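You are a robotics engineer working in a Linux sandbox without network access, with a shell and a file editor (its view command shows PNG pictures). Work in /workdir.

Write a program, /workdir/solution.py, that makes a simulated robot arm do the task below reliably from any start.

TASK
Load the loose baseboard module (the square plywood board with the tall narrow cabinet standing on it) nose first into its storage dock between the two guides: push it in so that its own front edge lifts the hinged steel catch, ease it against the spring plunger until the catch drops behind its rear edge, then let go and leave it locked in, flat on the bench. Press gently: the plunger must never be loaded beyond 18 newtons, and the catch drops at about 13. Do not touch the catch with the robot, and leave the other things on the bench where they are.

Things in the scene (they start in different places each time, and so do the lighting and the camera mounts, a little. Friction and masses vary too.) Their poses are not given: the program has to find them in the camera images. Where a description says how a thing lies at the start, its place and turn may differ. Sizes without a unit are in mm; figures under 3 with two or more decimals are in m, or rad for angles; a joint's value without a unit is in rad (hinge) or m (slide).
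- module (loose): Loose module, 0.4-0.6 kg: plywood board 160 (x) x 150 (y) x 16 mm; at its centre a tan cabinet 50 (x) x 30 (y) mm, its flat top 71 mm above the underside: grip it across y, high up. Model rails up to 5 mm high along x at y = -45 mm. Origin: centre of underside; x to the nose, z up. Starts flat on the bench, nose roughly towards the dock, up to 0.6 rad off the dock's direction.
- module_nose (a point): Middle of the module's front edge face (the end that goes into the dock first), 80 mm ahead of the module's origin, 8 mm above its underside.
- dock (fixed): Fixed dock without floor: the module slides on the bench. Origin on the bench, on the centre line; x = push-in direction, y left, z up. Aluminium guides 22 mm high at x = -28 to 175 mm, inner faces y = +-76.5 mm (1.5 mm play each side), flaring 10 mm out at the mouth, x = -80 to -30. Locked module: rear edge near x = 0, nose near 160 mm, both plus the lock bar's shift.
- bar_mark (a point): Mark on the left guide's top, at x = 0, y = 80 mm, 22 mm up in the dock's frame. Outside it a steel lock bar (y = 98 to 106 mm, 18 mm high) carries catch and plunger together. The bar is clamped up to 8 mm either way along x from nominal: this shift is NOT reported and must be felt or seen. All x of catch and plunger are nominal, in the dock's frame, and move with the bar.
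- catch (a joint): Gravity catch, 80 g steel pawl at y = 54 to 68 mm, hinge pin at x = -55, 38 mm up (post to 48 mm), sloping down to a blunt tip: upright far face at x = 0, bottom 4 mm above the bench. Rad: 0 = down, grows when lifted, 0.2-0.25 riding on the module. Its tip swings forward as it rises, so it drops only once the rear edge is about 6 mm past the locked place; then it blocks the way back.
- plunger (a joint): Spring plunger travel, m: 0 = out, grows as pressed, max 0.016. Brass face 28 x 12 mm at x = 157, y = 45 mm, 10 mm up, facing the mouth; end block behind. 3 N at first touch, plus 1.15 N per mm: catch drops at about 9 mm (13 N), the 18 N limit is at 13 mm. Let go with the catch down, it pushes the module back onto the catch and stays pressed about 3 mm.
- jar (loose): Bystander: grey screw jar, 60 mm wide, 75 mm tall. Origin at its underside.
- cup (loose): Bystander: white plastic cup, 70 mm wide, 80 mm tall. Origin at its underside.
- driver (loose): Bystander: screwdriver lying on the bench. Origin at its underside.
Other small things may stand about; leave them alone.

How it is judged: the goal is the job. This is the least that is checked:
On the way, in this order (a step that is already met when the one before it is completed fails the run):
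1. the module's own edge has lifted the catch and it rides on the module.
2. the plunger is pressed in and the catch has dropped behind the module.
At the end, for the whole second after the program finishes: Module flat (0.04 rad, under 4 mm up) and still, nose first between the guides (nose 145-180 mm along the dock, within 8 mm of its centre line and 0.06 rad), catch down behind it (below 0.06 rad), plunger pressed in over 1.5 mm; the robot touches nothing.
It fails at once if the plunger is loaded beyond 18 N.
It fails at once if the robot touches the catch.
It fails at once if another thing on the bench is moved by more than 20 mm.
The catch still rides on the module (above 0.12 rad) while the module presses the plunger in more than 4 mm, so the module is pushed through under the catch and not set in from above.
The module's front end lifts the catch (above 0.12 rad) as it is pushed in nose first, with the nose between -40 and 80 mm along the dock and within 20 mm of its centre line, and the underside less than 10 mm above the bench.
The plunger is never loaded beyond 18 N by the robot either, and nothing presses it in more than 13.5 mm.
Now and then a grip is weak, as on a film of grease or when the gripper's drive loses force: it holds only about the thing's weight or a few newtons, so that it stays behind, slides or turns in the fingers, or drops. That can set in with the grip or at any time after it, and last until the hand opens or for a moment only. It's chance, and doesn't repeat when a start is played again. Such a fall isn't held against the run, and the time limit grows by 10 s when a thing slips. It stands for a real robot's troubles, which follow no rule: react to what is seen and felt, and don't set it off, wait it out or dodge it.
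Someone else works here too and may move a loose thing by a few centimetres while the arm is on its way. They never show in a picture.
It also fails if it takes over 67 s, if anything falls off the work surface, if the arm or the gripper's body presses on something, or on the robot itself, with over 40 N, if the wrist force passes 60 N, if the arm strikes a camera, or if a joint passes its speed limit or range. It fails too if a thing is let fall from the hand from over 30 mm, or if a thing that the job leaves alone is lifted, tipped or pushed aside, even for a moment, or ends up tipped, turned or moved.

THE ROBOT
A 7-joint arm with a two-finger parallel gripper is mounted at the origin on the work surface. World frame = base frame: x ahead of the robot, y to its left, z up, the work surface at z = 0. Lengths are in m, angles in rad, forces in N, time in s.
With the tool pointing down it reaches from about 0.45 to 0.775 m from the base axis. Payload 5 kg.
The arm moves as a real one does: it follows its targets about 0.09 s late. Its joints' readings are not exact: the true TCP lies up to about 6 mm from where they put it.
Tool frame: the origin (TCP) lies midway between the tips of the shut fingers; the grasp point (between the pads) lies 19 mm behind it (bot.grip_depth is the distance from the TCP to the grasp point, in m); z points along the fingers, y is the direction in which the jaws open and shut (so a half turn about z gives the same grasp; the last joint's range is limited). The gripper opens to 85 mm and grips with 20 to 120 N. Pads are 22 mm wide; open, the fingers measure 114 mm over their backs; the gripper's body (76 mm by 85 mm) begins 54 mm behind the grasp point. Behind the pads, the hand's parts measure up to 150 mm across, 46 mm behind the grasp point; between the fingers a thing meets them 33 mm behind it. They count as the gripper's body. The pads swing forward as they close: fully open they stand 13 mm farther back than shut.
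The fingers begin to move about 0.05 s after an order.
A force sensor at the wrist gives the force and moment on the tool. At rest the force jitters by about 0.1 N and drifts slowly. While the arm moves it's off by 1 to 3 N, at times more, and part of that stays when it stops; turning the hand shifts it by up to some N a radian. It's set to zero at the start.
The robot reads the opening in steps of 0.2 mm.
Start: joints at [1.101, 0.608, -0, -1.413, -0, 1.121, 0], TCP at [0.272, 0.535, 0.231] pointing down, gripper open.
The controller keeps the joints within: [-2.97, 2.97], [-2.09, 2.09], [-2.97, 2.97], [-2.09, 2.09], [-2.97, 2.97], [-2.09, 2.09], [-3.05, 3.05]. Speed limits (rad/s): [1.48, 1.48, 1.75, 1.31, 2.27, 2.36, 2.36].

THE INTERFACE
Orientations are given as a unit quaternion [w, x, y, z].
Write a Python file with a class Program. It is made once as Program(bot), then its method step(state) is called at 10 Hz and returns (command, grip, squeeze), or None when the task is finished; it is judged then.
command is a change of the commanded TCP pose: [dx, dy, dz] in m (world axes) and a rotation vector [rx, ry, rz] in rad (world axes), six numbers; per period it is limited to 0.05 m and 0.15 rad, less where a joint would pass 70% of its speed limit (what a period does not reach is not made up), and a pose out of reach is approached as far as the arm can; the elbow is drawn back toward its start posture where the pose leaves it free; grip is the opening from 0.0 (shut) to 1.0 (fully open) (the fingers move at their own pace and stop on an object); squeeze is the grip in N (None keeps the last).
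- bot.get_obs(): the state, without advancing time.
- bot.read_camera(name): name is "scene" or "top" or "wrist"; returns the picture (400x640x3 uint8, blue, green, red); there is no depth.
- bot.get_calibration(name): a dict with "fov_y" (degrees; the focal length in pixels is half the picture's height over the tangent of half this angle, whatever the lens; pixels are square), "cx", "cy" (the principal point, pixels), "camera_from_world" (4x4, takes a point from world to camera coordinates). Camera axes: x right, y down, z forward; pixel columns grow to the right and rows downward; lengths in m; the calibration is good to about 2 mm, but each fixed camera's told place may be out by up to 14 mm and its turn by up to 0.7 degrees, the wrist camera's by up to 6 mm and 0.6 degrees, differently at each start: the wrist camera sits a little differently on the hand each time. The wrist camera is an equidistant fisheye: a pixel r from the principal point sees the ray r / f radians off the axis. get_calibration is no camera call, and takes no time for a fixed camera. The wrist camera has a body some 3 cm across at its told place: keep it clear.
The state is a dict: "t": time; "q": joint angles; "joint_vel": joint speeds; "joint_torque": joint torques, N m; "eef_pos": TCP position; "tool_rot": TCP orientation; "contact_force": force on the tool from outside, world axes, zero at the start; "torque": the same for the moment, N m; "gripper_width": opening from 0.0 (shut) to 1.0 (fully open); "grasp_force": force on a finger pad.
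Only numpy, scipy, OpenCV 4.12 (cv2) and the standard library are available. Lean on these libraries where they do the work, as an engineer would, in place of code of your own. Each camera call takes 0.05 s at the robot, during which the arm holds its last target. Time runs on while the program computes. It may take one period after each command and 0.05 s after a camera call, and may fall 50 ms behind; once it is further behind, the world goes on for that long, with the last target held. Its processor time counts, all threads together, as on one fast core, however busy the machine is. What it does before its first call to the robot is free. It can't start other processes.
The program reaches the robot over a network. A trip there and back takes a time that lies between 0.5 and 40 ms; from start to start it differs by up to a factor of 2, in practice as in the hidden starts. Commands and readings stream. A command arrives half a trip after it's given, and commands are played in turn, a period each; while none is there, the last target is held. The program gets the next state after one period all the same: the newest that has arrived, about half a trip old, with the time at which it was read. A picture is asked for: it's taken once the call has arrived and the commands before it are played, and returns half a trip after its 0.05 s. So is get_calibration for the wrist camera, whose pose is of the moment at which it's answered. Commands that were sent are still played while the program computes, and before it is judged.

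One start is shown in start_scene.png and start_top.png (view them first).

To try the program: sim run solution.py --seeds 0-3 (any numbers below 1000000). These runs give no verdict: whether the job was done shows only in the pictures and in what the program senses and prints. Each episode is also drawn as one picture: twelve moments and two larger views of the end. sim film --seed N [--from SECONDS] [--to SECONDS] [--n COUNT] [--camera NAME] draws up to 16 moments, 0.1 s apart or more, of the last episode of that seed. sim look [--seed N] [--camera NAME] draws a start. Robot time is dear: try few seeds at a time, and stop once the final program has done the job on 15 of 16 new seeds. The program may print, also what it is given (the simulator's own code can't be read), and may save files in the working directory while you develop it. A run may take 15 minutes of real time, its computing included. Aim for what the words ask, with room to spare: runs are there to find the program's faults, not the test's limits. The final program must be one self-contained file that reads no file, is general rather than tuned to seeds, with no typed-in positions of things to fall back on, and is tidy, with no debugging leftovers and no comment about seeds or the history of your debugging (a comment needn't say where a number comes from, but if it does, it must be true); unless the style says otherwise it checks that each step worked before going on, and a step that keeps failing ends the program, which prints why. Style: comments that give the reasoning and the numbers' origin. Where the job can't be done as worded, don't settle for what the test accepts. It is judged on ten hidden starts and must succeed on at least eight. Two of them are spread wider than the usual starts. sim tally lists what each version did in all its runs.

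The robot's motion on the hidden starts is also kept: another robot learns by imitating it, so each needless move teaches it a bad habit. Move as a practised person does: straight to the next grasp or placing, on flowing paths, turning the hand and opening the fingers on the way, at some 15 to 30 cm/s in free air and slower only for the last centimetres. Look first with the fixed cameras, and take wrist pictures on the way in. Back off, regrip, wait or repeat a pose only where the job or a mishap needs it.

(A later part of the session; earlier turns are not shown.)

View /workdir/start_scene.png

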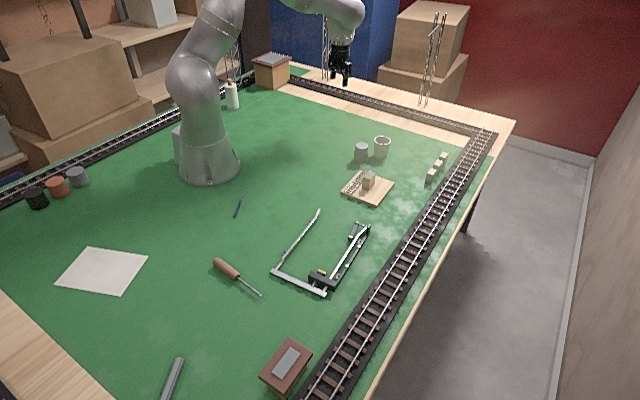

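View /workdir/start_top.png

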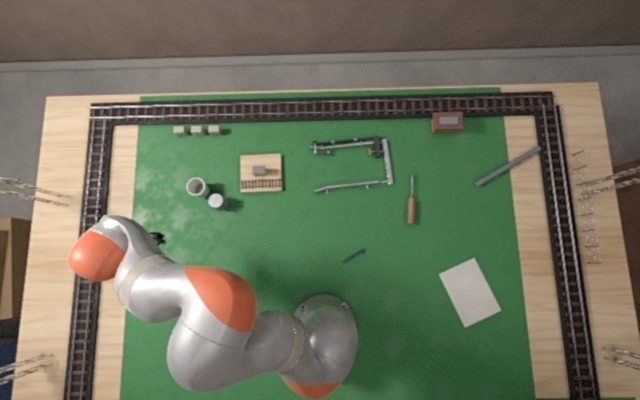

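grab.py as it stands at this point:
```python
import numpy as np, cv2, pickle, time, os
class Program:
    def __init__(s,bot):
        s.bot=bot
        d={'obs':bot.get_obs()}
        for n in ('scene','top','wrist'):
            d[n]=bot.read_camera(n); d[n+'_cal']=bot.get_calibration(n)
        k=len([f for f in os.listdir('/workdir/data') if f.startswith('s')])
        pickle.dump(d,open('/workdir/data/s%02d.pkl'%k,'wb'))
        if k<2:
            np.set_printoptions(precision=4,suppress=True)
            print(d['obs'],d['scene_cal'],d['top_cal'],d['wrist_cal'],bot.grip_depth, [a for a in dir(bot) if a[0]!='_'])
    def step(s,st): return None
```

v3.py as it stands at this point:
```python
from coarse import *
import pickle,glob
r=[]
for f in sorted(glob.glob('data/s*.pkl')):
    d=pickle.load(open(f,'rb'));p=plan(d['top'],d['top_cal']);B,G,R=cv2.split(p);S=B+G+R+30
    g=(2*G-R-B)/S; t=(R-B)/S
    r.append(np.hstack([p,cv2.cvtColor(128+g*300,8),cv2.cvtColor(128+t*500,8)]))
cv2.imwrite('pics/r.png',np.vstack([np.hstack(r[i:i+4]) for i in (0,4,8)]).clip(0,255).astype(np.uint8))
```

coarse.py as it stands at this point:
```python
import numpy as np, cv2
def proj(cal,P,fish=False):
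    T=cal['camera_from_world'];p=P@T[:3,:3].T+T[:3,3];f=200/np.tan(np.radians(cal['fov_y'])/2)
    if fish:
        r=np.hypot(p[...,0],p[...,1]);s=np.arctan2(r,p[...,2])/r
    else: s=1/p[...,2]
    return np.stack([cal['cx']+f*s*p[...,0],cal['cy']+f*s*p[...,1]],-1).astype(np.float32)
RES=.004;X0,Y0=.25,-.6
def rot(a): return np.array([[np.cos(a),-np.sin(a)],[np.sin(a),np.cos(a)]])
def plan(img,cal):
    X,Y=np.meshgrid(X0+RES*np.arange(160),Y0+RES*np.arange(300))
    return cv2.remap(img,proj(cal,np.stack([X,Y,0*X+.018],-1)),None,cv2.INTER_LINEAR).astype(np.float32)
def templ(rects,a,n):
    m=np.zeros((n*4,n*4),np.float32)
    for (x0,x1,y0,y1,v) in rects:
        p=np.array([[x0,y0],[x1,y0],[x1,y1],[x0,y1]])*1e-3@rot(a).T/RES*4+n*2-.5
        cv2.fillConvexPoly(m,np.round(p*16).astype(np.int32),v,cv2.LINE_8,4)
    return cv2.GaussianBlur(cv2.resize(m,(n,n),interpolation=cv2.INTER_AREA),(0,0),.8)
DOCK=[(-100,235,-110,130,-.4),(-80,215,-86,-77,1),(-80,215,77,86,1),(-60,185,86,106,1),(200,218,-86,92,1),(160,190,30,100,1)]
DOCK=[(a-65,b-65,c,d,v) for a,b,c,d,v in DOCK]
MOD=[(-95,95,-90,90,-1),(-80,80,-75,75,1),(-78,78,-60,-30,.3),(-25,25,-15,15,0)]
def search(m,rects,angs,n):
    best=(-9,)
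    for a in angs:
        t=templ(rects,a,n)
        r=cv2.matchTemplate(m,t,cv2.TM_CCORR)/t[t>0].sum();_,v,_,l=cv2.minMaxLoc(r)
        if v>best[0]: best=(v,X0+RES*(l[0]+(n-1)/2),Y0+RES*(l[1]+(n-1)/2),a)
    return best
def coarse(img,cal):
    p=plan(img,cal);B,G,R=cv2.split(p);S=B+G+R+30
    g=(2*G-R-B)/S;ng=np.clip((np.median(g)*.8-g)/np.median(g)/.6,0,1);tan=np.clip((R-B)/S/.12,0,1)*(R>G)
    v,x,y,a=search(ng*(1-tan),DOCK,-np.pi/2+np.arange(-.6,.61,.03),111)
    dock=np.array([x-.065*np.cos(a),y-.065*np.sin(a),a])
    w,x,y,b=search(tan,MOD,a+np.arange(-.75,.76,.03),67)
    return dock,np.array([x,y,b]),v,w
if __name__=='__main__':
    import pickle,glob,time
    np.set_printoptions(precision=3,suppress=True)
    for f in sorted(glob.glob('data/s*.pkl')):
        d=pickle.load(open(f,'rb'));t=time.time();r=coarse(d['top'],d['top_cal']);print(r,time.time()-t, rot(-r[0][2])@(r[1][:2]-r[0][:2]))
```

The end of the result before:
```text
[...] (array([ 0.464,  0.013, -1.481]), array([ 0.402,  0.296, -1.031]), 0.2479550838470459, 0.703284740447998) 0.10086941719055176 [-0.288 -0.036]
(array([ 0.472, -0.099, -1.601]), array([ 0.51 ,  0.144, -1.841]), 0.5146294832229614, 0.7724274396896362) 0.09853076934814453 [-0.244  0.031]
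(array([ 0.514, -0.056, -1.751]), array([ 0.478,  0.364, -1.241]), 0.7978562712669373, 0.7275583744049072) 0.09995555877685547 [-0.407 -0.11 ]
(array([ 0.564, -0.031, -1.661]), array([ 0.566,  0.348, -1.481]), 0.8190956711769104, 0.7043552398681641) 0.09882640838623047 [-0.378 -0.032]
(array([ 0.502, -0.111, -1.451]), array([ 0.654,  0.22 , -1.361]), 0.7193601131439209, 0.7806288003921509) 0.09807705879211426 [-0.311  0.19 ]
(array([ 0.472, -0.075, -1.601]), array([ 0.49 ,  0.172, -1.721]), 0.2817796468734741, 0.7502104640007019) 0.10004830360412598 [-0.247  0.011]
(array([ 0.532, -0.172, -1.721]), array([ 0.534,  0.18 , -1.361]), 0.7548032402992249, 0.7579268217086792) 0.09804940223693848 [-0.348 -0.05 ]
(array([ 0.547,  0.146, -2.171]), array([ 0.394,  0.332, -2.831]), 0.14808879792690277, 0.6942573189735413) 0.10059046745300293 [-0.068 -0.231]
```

```bash
cd /workdir; sed -i 's/X0,Y0=.25,-.6/X0,Y0=.1,-.6/; s/np.arange(160)/np.arange(220)/' coarse.py; python3 coarse.py | cut -c1-120
cat coarse.py | sed '/^if __name__/,$d' > survey.py; cat >> survey.py <<'E'
import pickle,os
from scipy.spatial.transform import Rotation as Rot
def toolR(yaw): # module heading -> tool rotation, camera behind
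    c,s=np.cos(yaw),np.sin(yaw)
    return Rot.from_matrix(np.array([[-c,-s,0],[-s,c,0],[0,0,-1]]).T)
class Program:
    def __init__(s,bot):
        s.bot=bot;o=bot.get_obs();s.p=o['eef_pos'].copy();s.R=Rot.from_quat(o['tool_rot'],scalar_first=True)
        s.g=1.;s.pics=[];s.log=[];s.gen=s.run()
    def snap(s,tag,n='wrist'):
        b=s.bot;o0=b.get_obs();im=b.read_camera(n);o1=b.get_obs();c=b.get_calibration(n);o2=b.get_obs()
        s.pics.append(dict(tag=tag,im=im,cal=c,o0=o0,o1=o1,o2=o2,p=s.p.copy(),n=n));print(tag,s.st['t'],o0['t'],o1['t'],o2['t'])
    def go(s,p,yaw,T,snaps=()):
        p0=s.p.copy();R0=s.R;rv=(toolR(yaw)*R0.inv()).as_rotvec();n=int(T*10)
        for i in range(1,n+1):
            u=i/n;u=u*u*(3-2*u);q=p0+(np.array(p)-p0)*u;R=Rot.from_rotvec(rv*u)*R0
            c=np.r_[q-s.p,(R*s.R.inv()).as_rotvec()];s.p=q;s.R=R
            yield c,s.g,80
            if i in snaps:s.snap('mov')
    def wait(s,n):
        for i in range(n): yield np.zeros(6),s.g,80
    def run(s):
        s.snap('top','top');d,m,_,_=coarse(s.pics[0]['im'],s.pics[0]['cal']);s.d,s.m=d,m;print(d,m)
        s.snap('start')
        yield from s.go([m[0],m[1],.2],m[2],2,(8,12,16));yield from s.wait(4);s.snap('h200')
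        yield from s.go([m[0],m[1],.13],m[2],.8);yield from s.wait(4);s.snap('h130')
        yield from s.go([m[0],m[1],.09],m[2],.6);yield from s.wait(4);s.snap('h090')
        for x in (-.24,-.17,-.1,0):
            q=d[:2]+rot(d[2])@[x,0]
            yield from s.go([*q,.1],d[2],1.2);s.g=.35;yield from s.wait(4);s.snap('d%d'%(x*1000))
        k=len([f for f in os.listdir('/workdir/data') if f.startswith('v')])
        pickle.dump(dict(pics=s.pics,log=s.log,d=d,m=m),open('/workdir/data/v%02d.pkl'%k,'wb'))
    def step(s,st):
        s.st=st;s.log.append((st,s.p.copy()));return next(s.gen,None)
E
sim run survey.py --seeds 0
cat > sheet.py <<'E'
import pickle,sys,cv2,numpy as np
d=pickle.load(open(sys.argv[1],'rb'));ims=[]
for p in d['pics'][1:]:
    im=p['im'].copy();cv2.putText(im,p['tag'],(5,20),0,.7,(255,255,255),2);ims.append(im)
while len(ims)%3: ims.append(0*ims[0])
cv2.imwrite('pics/r.png',np.vstack([np.hstack(ims[i:i+3]) for i in range(0,len(ims),3)]))
E
python3 sheet.py data/v00.pkl
```

View /workdir/pics/r.png

```text
(array([ 0.528, -0.104, -1.391]), array([ 0.516,  0.204, -1.691]), 0.7417070865631104, 0.7759212851524353) 0.07984685897
(array([ 0.558, -0.131, -1.541]), array([ 0.476,  0.3  , -1.811]), 0.7174621224403381, 0.7167274355888367) 0.06434488296
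(array([ 0.578,  0.   , -1.721]), array([ 0.476,  0.268, -1.691]), 0.6676577925682068, 0.7527768015861511) 0.06581592559
(array([ 0.614, -0.052, -1.781]), array([ 0.544,  0.356, -2.441]), 0.7851090431213379, 0.6932008266448975) 0.06352210044
(array([ 0.458,  0.013, -1.661]), array([ 0.4  ,  0.296, -1.031]), 0.7094529867172241, 0.6990448832511902) 0.06326985359
(array([ 0.462, -0.103, -1.601]), array([ 0.512,  0.144, -1.811]), 0.7743156552314758, 0.7746129631996155) 0.06359505653
(array([ 0.512, -0.056, -1.751]), array([ 0.476,  0.364, -1.241]), 0.8114981055259705, 0.7298434376716614) 0.06375312805
(array([ 0.566, -0.031, -1.661]), array([ 0.564,  0.348, -1.481]), 0.8156861066818237, 0.7047605514526367) 0.06338047981
(array([ 0.5  , -0.111, -1.451]), array([ 0.652,  0.22 , -1.361]), 0.7220790982246399, 0.7789117097854614) 0.06459617614
(array([ 0.444, -0.071, -1.451]), array([ 0.488,  0.172, -1.691]), 0.7701266407966614, 0.7476494908332825) 0.06266856193
(array([ 0.534, -0.172, -1.721]), array([ 0.536,  0.18 , -1.361]), 0.7356839776039124, 0.7546172738075256) 0.06465554237
(array([ 0.404, -0.072, -1.751]), array([ 0.396,  0.332, -1.271]), 0.8214904069900513, 0.7275617122650146) 0.06308007240
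seed 0: ran (13.8 s, 0.07 s of it while the program computed)
  peaks (forces smoothed over 0.04 s; joint_speed as a share of its limit): {'wrist_N': 4.51, 'joint_speed': 0.47}
  printed:
    top 0.0 0.0 0.0667 0.0667
    [ 0.61354989 -0.05242799 -1.78079633] [ 0.544       0.356      -2.44079633]
    start 0.0 0.1417 0.2333 0.2667
    mov 1.0667 1.0667 1.15 1.1917
    mov 1.5917 1.5917 1.675 1.7083
    mov 2.1083 2.1083 2.1917 2.2333
    h200 3.0333 3.0333 3.1167 3.15
    h130 4.35 4.35 4.4417 4.475
    h090 5.475 5.475 5.5583 5.6
    d-240 7.2 7.2 7.2833 7.3167
    d-170 8.9167 8.9167 9.0083 9.0417
    d-100 10.6417 10.6417 10.725 10.7583
    d0 12.3583 12.3583 12.45 12.4833
seed 0 drawn, picture: /workdir/pics/film_13_0.png
1 run
```

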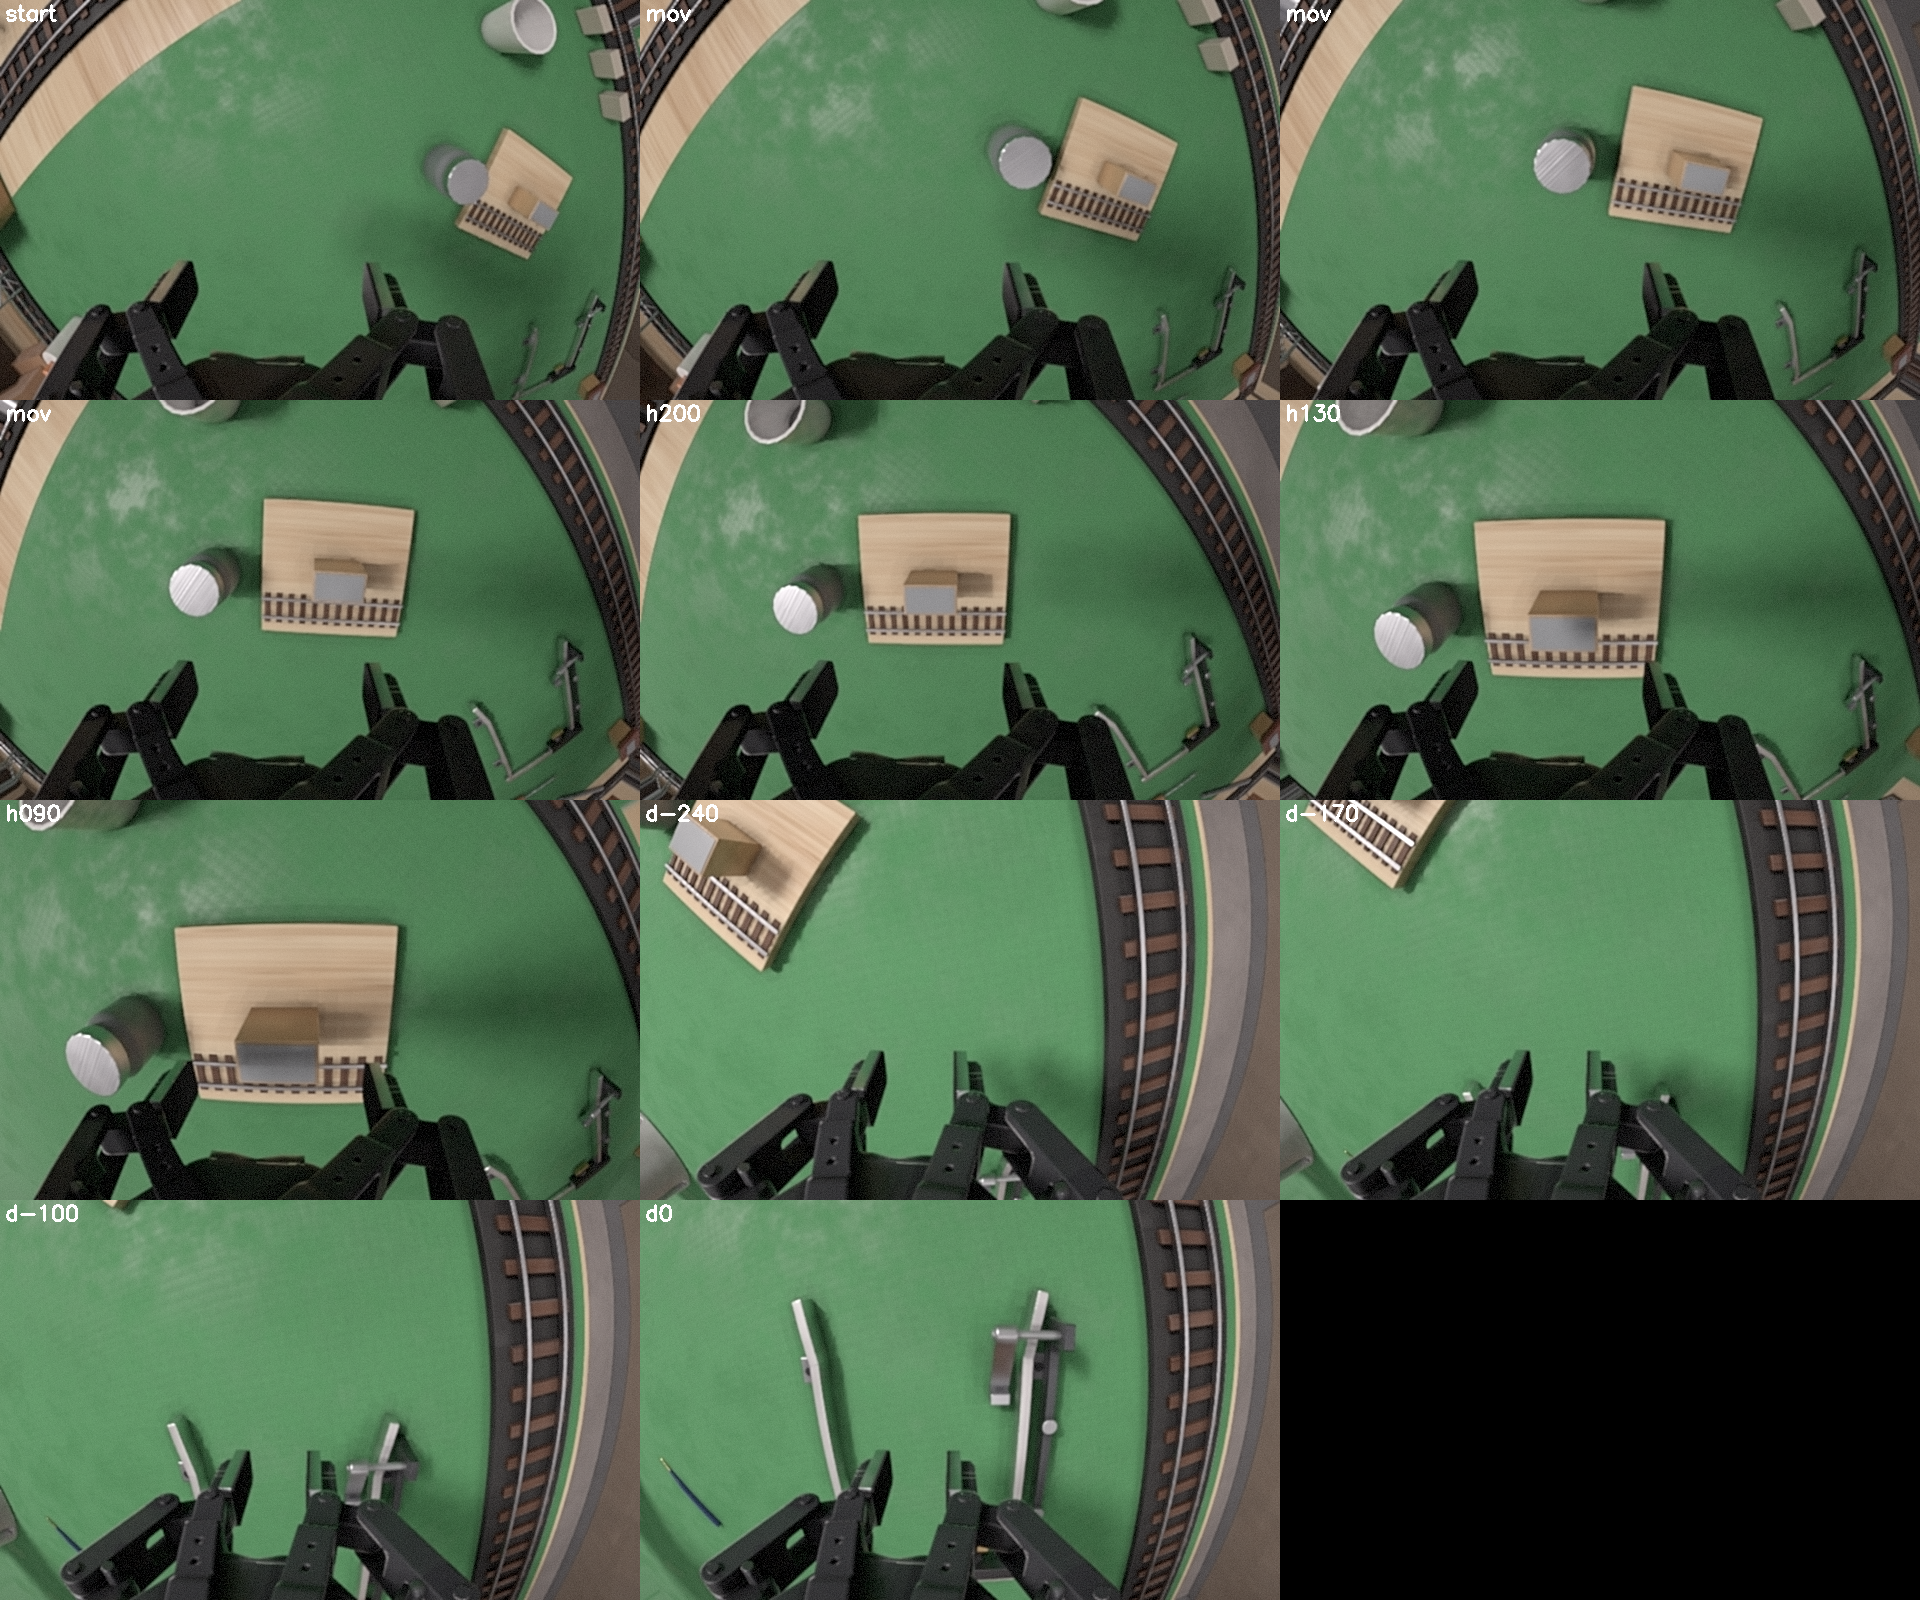

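```bash
cd /workdir; python3 - <<'E'
for fn in ('coarse.py','survey.py'):
    s=open(fn).read()
    s=s.replace("w,x,y,b=search(tan,MOD,a+np.arange(-.75,.76,.03),67)\n","""w,x,y,b=search(tan,[(-95,95,-90,90,-1),(-80,80,-75,75,1)],np.arange(0,1.57,.04),67)
    def rail(b):
        q=(np.array([x,y])+np.c_[np.linspace(-.07,.07,30),np.full(30,-.045)]@rot(b).T-[X0,Y0])/RES
        return np.median(S[q[:,1].round().astype(int),q[:,0].round().astype(int)])
    b=min(b+np.arange(-3,1)*np.pi/2,key=rail)
""")
    s=s.replace("[[-c,-s,0],[-s,c,0],[0,0,-1]]","[[c,s,0],[s,-c,0],[0,0,-1]]")
    s=s.replace("m[2],2,(8,12,16))","m[2],3,(12,18,24))")
    s=s.replace("for x in (-.24,-.17,-.1,0):","for x in (-.17,-.09,0,.08):").replace("s.go([*q,.1],d[2],1.2)","s.go([*q,.09 if x<-.1 else .07],d[2],1.2)")
    s=s.replace("        for x in (-.17","        yield from s.go([*(d[:2]+rot(d[2])@[-.17,0]),.1],d[2],1.2)\n        for x in (-.17")
    open(fn,'w').write(s)
E
python3 coarse.py | cut -c1-100; sim run survey.py --seeds 1-3 | grep -v '^    [a-z]'; python3 sheet.py data/v01.pkl
```

View /workdir/pics/r.png

```text
(array([ 0.528, -0.104, -1.391]), array([ 0.516,  0.204, -1.702]), 0.7417070865631104, 0.73566460609
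(array([ 0.558, -0.131, -1.541]), array([ 0.476,  0.3  , -1.822]), 0.7174621224403381, 0.70065313577
(array([ 0.578,  0.   , -1.721]), array([ 0.476,  0.268, -1.702]), 0.6676577925682068, 0.73581922054
(array([ 0.614, -0.052, -1.781]), array([ 0.544,  0.352, -0.891]), 0.7851090431213379, 0.68064635992
(array([ 0.458,  0.013, -1.661]), array([ 0.404,  0.296, -1.051]), 0.7094529867172241, 0.67254751920
(array([ 0.462, -0.103, -1.601]), array([ 0.512,  0.144, -1.822]), 0.7743156552314758, 0.73196232318
(array([ 0.512, -0.056, -1.751]), array([ 0.476,  0.364, -1.211]), 0.8114981055259705, 0.67629486322
(array([ 0.566, -0.031, -1.661]), array([ 0.564,  0.348, -1.582]), 0.8156861066818237, 0.69617462158
(array([ 0.5  , -0.111, -1.451]), array([ 0.652,  0.216, -1.331]), 0.7220790982246399, 0.74030143022
(array([ 0.444, -0.071, -1.451]), array([ 0.488,  0.172, -1.702]), 0.7701266407966614, 0.74695819616
(array([ 0.534, -0.172, -1.721]), array([ 0.536,  0.18 , -1.331]), 0.7356839776039124, 0.69843423366
(array([ 0.404, -0.072, -1.751]), array([ 0.396,  0.332, -1.251]), 0.8214904069900513, 0.68565428256
seed 1: ran (15.61 s, 0.07 s of it while the program computed)
  peaks (forces smoothed over 0.04 s; joint_speed as a share of its limit): {'wrist_N': 3.64, 'joint_speed': 0.38}
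  printed:
    [ 0.52836308 -0.10405016 -1.39079633] [ 0.516       0.204      -1.70159265]
seed 2: ran (15.82 s, 0.06 s of it while the program computed)
  peaks (forces smoothed over 0.04 s; joint_speed as a share of its limit): {'wrist_N': 3.01, 'joint_speed': 0.41}; upsets: ['module was moved 19 mm at 4.3 s']
  printed:
    [ 5.77713479e-01  2.70120066e-04 -1.72079633e+00] [ 0.476       0.268      -1.70159265]
seed 3: ran (15.87 s, 0.07 s of it while the program computed)
  peaks (forces smoothed over 0.04 s; joint_speed as a share of its limit): {'wrist_N': 2.83, 'joint_speed': 0.48}; upsets: ['module was moved 25 mm at 1.5 s']
  printed:
    [ 0.55610234 -0.13111696 -1.51079633] [ 0.476       0.3        -1.82159265]
seed 1 drawn, picture: /workdir/pics/film_16_1.png
seed 2 drawn, picture: /workdir/pics/film_16_2.png
seed 3 drawn, picture: /workdir/pics/film_16_3.png
3 run
```

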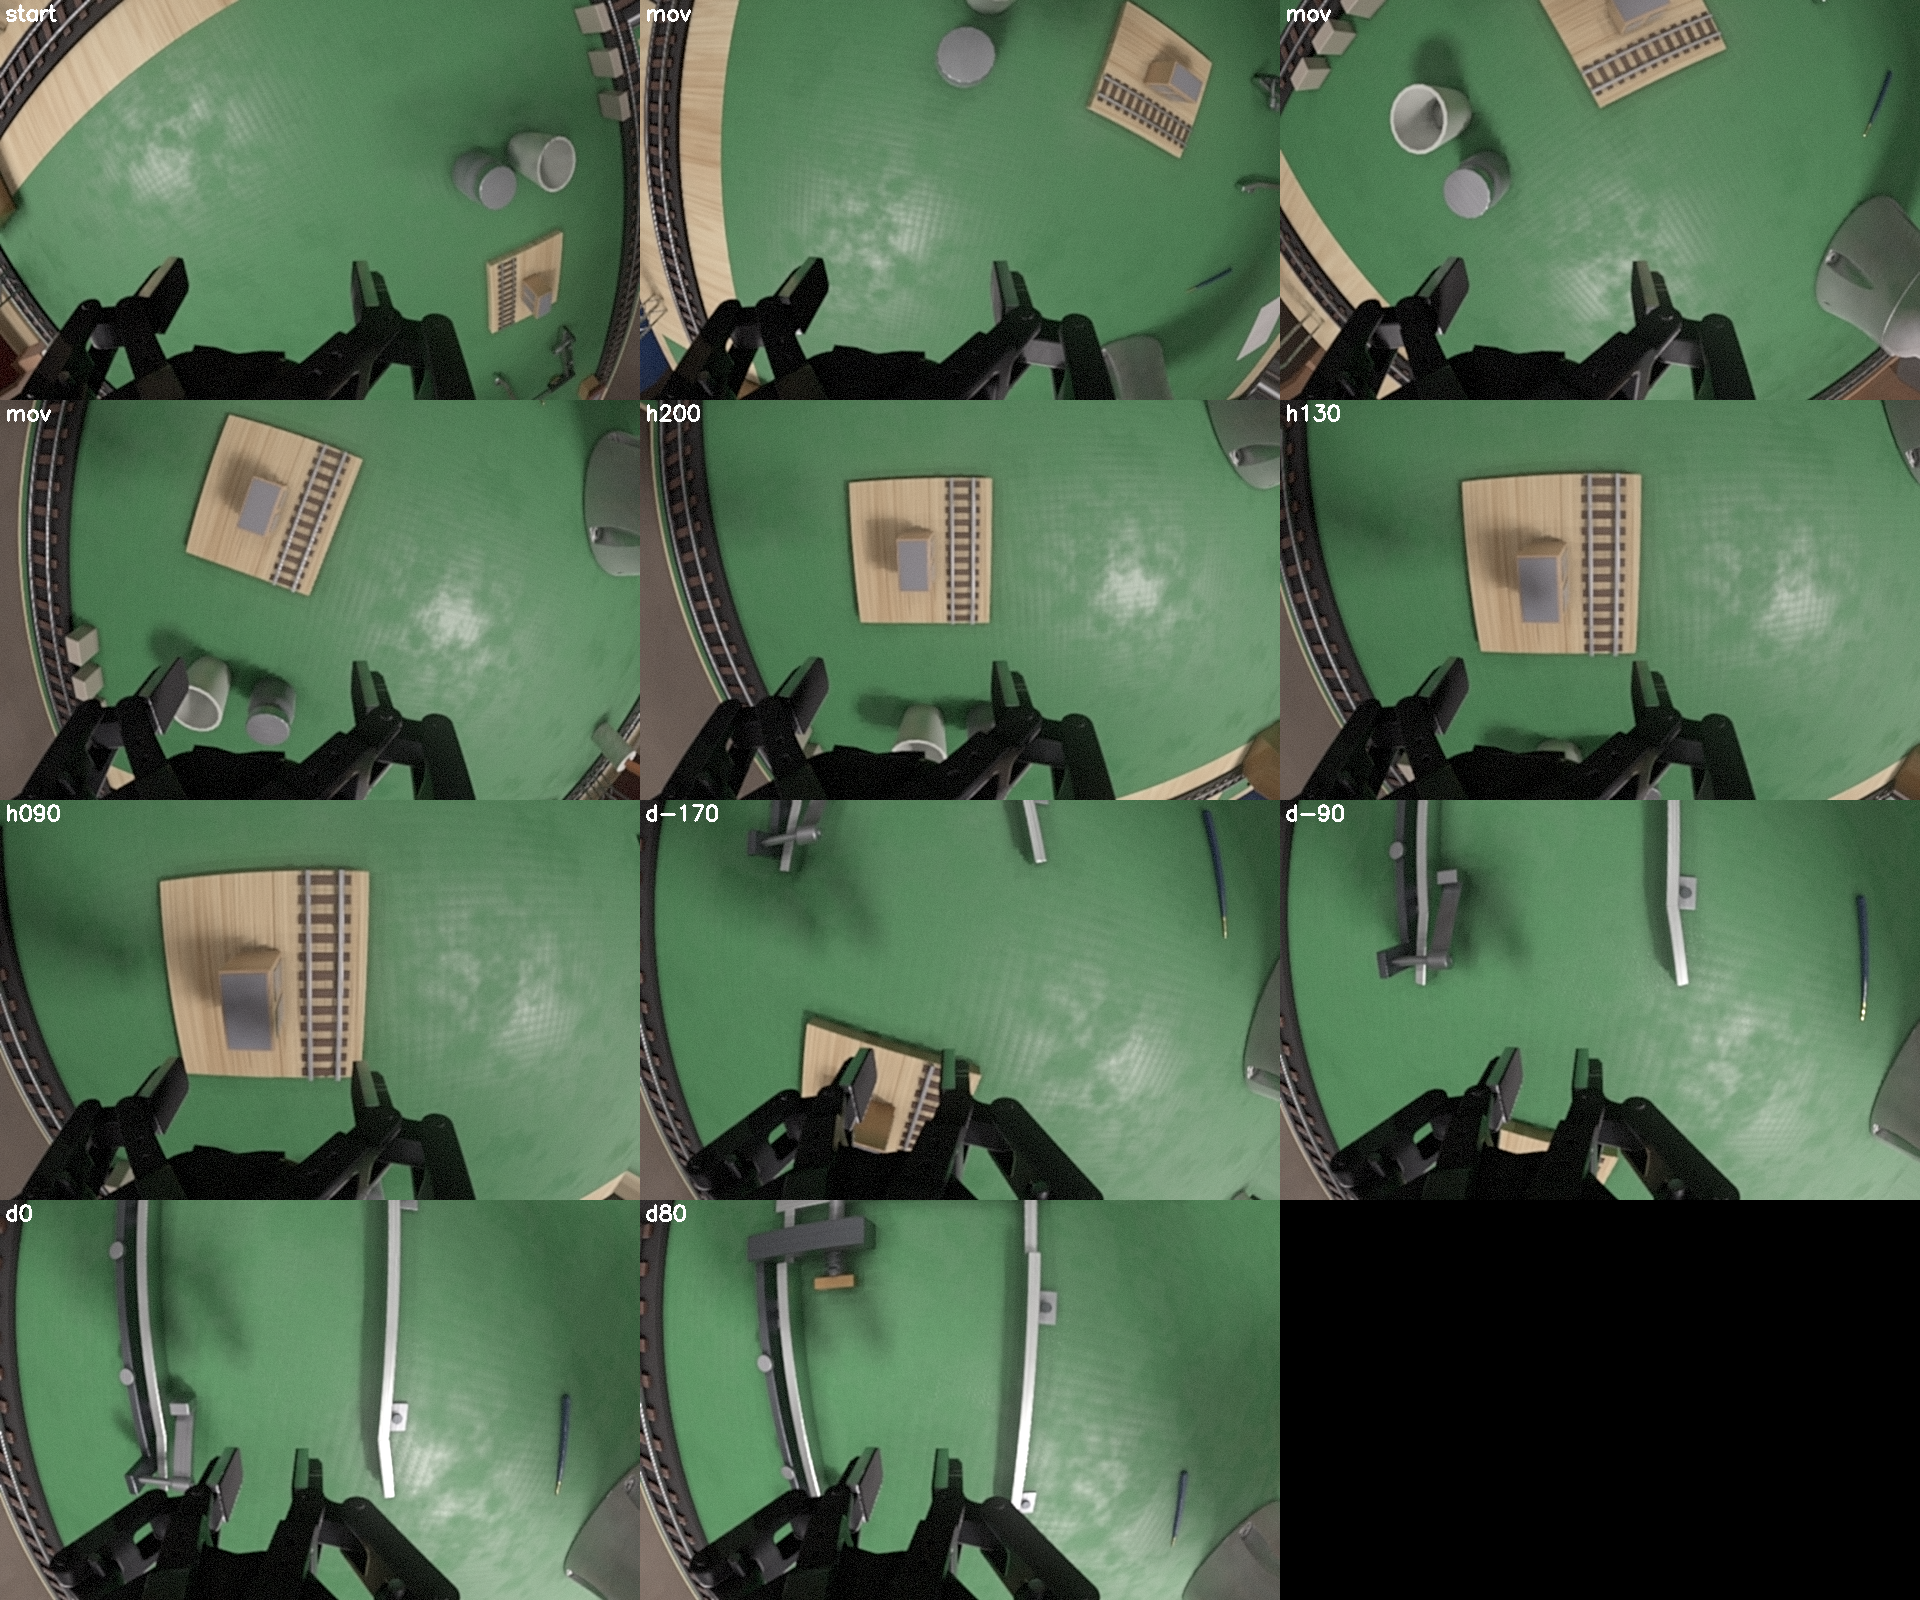

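```bash
cd /workdir; cat > v4.py <<'E'
from coarse import *
import pickle
rows=[]
for k in (1,2,3):
    d=pickle.load(open(f'data/v0{k}.pkl','rb'));dk=d['d'];r=[]
    for p in d['pics'][-3:]:
        x0={'d-90':.05,'d0':.14,'d80':.22}[p['tag']]
        Y,X=np.meshgrid(np.arange(.14,-.12,-.0004),x0-np.arange(0,.2,.0004))
        P=np.stack([X,Y],-1)@rot(dk[2]).T+dk[:2];P=np.dstack([P,0*X+.022])
        r.append(cv2.remap(p['im'],proj(p['cal'],P,True),None,cv2.INTER_CUBIC))
    rows.append(np.hstack(r))
cv2.imwrite('pics/r.png',np.vstack(rows))
import glob
ims=[cv2.resize(np.clip(pickle.load(open(f,'rb'))['wrist'][240:340,120:420]**.7*6,0,255).astype(np.uint8),None,fx=3,fy=3,interpolation=cv2.INTER_CUBIC) for f in sorted(glob.glob('data/s*.pkl'))]
cv2.imwrite('pics/w.png',np.vstack([np.hstack(ims[i:i+2]) for i in range(0,12,2)]))
E
python3 v4.py
```

View /workdir/pics/r.png

View /workdir/pics/w.png

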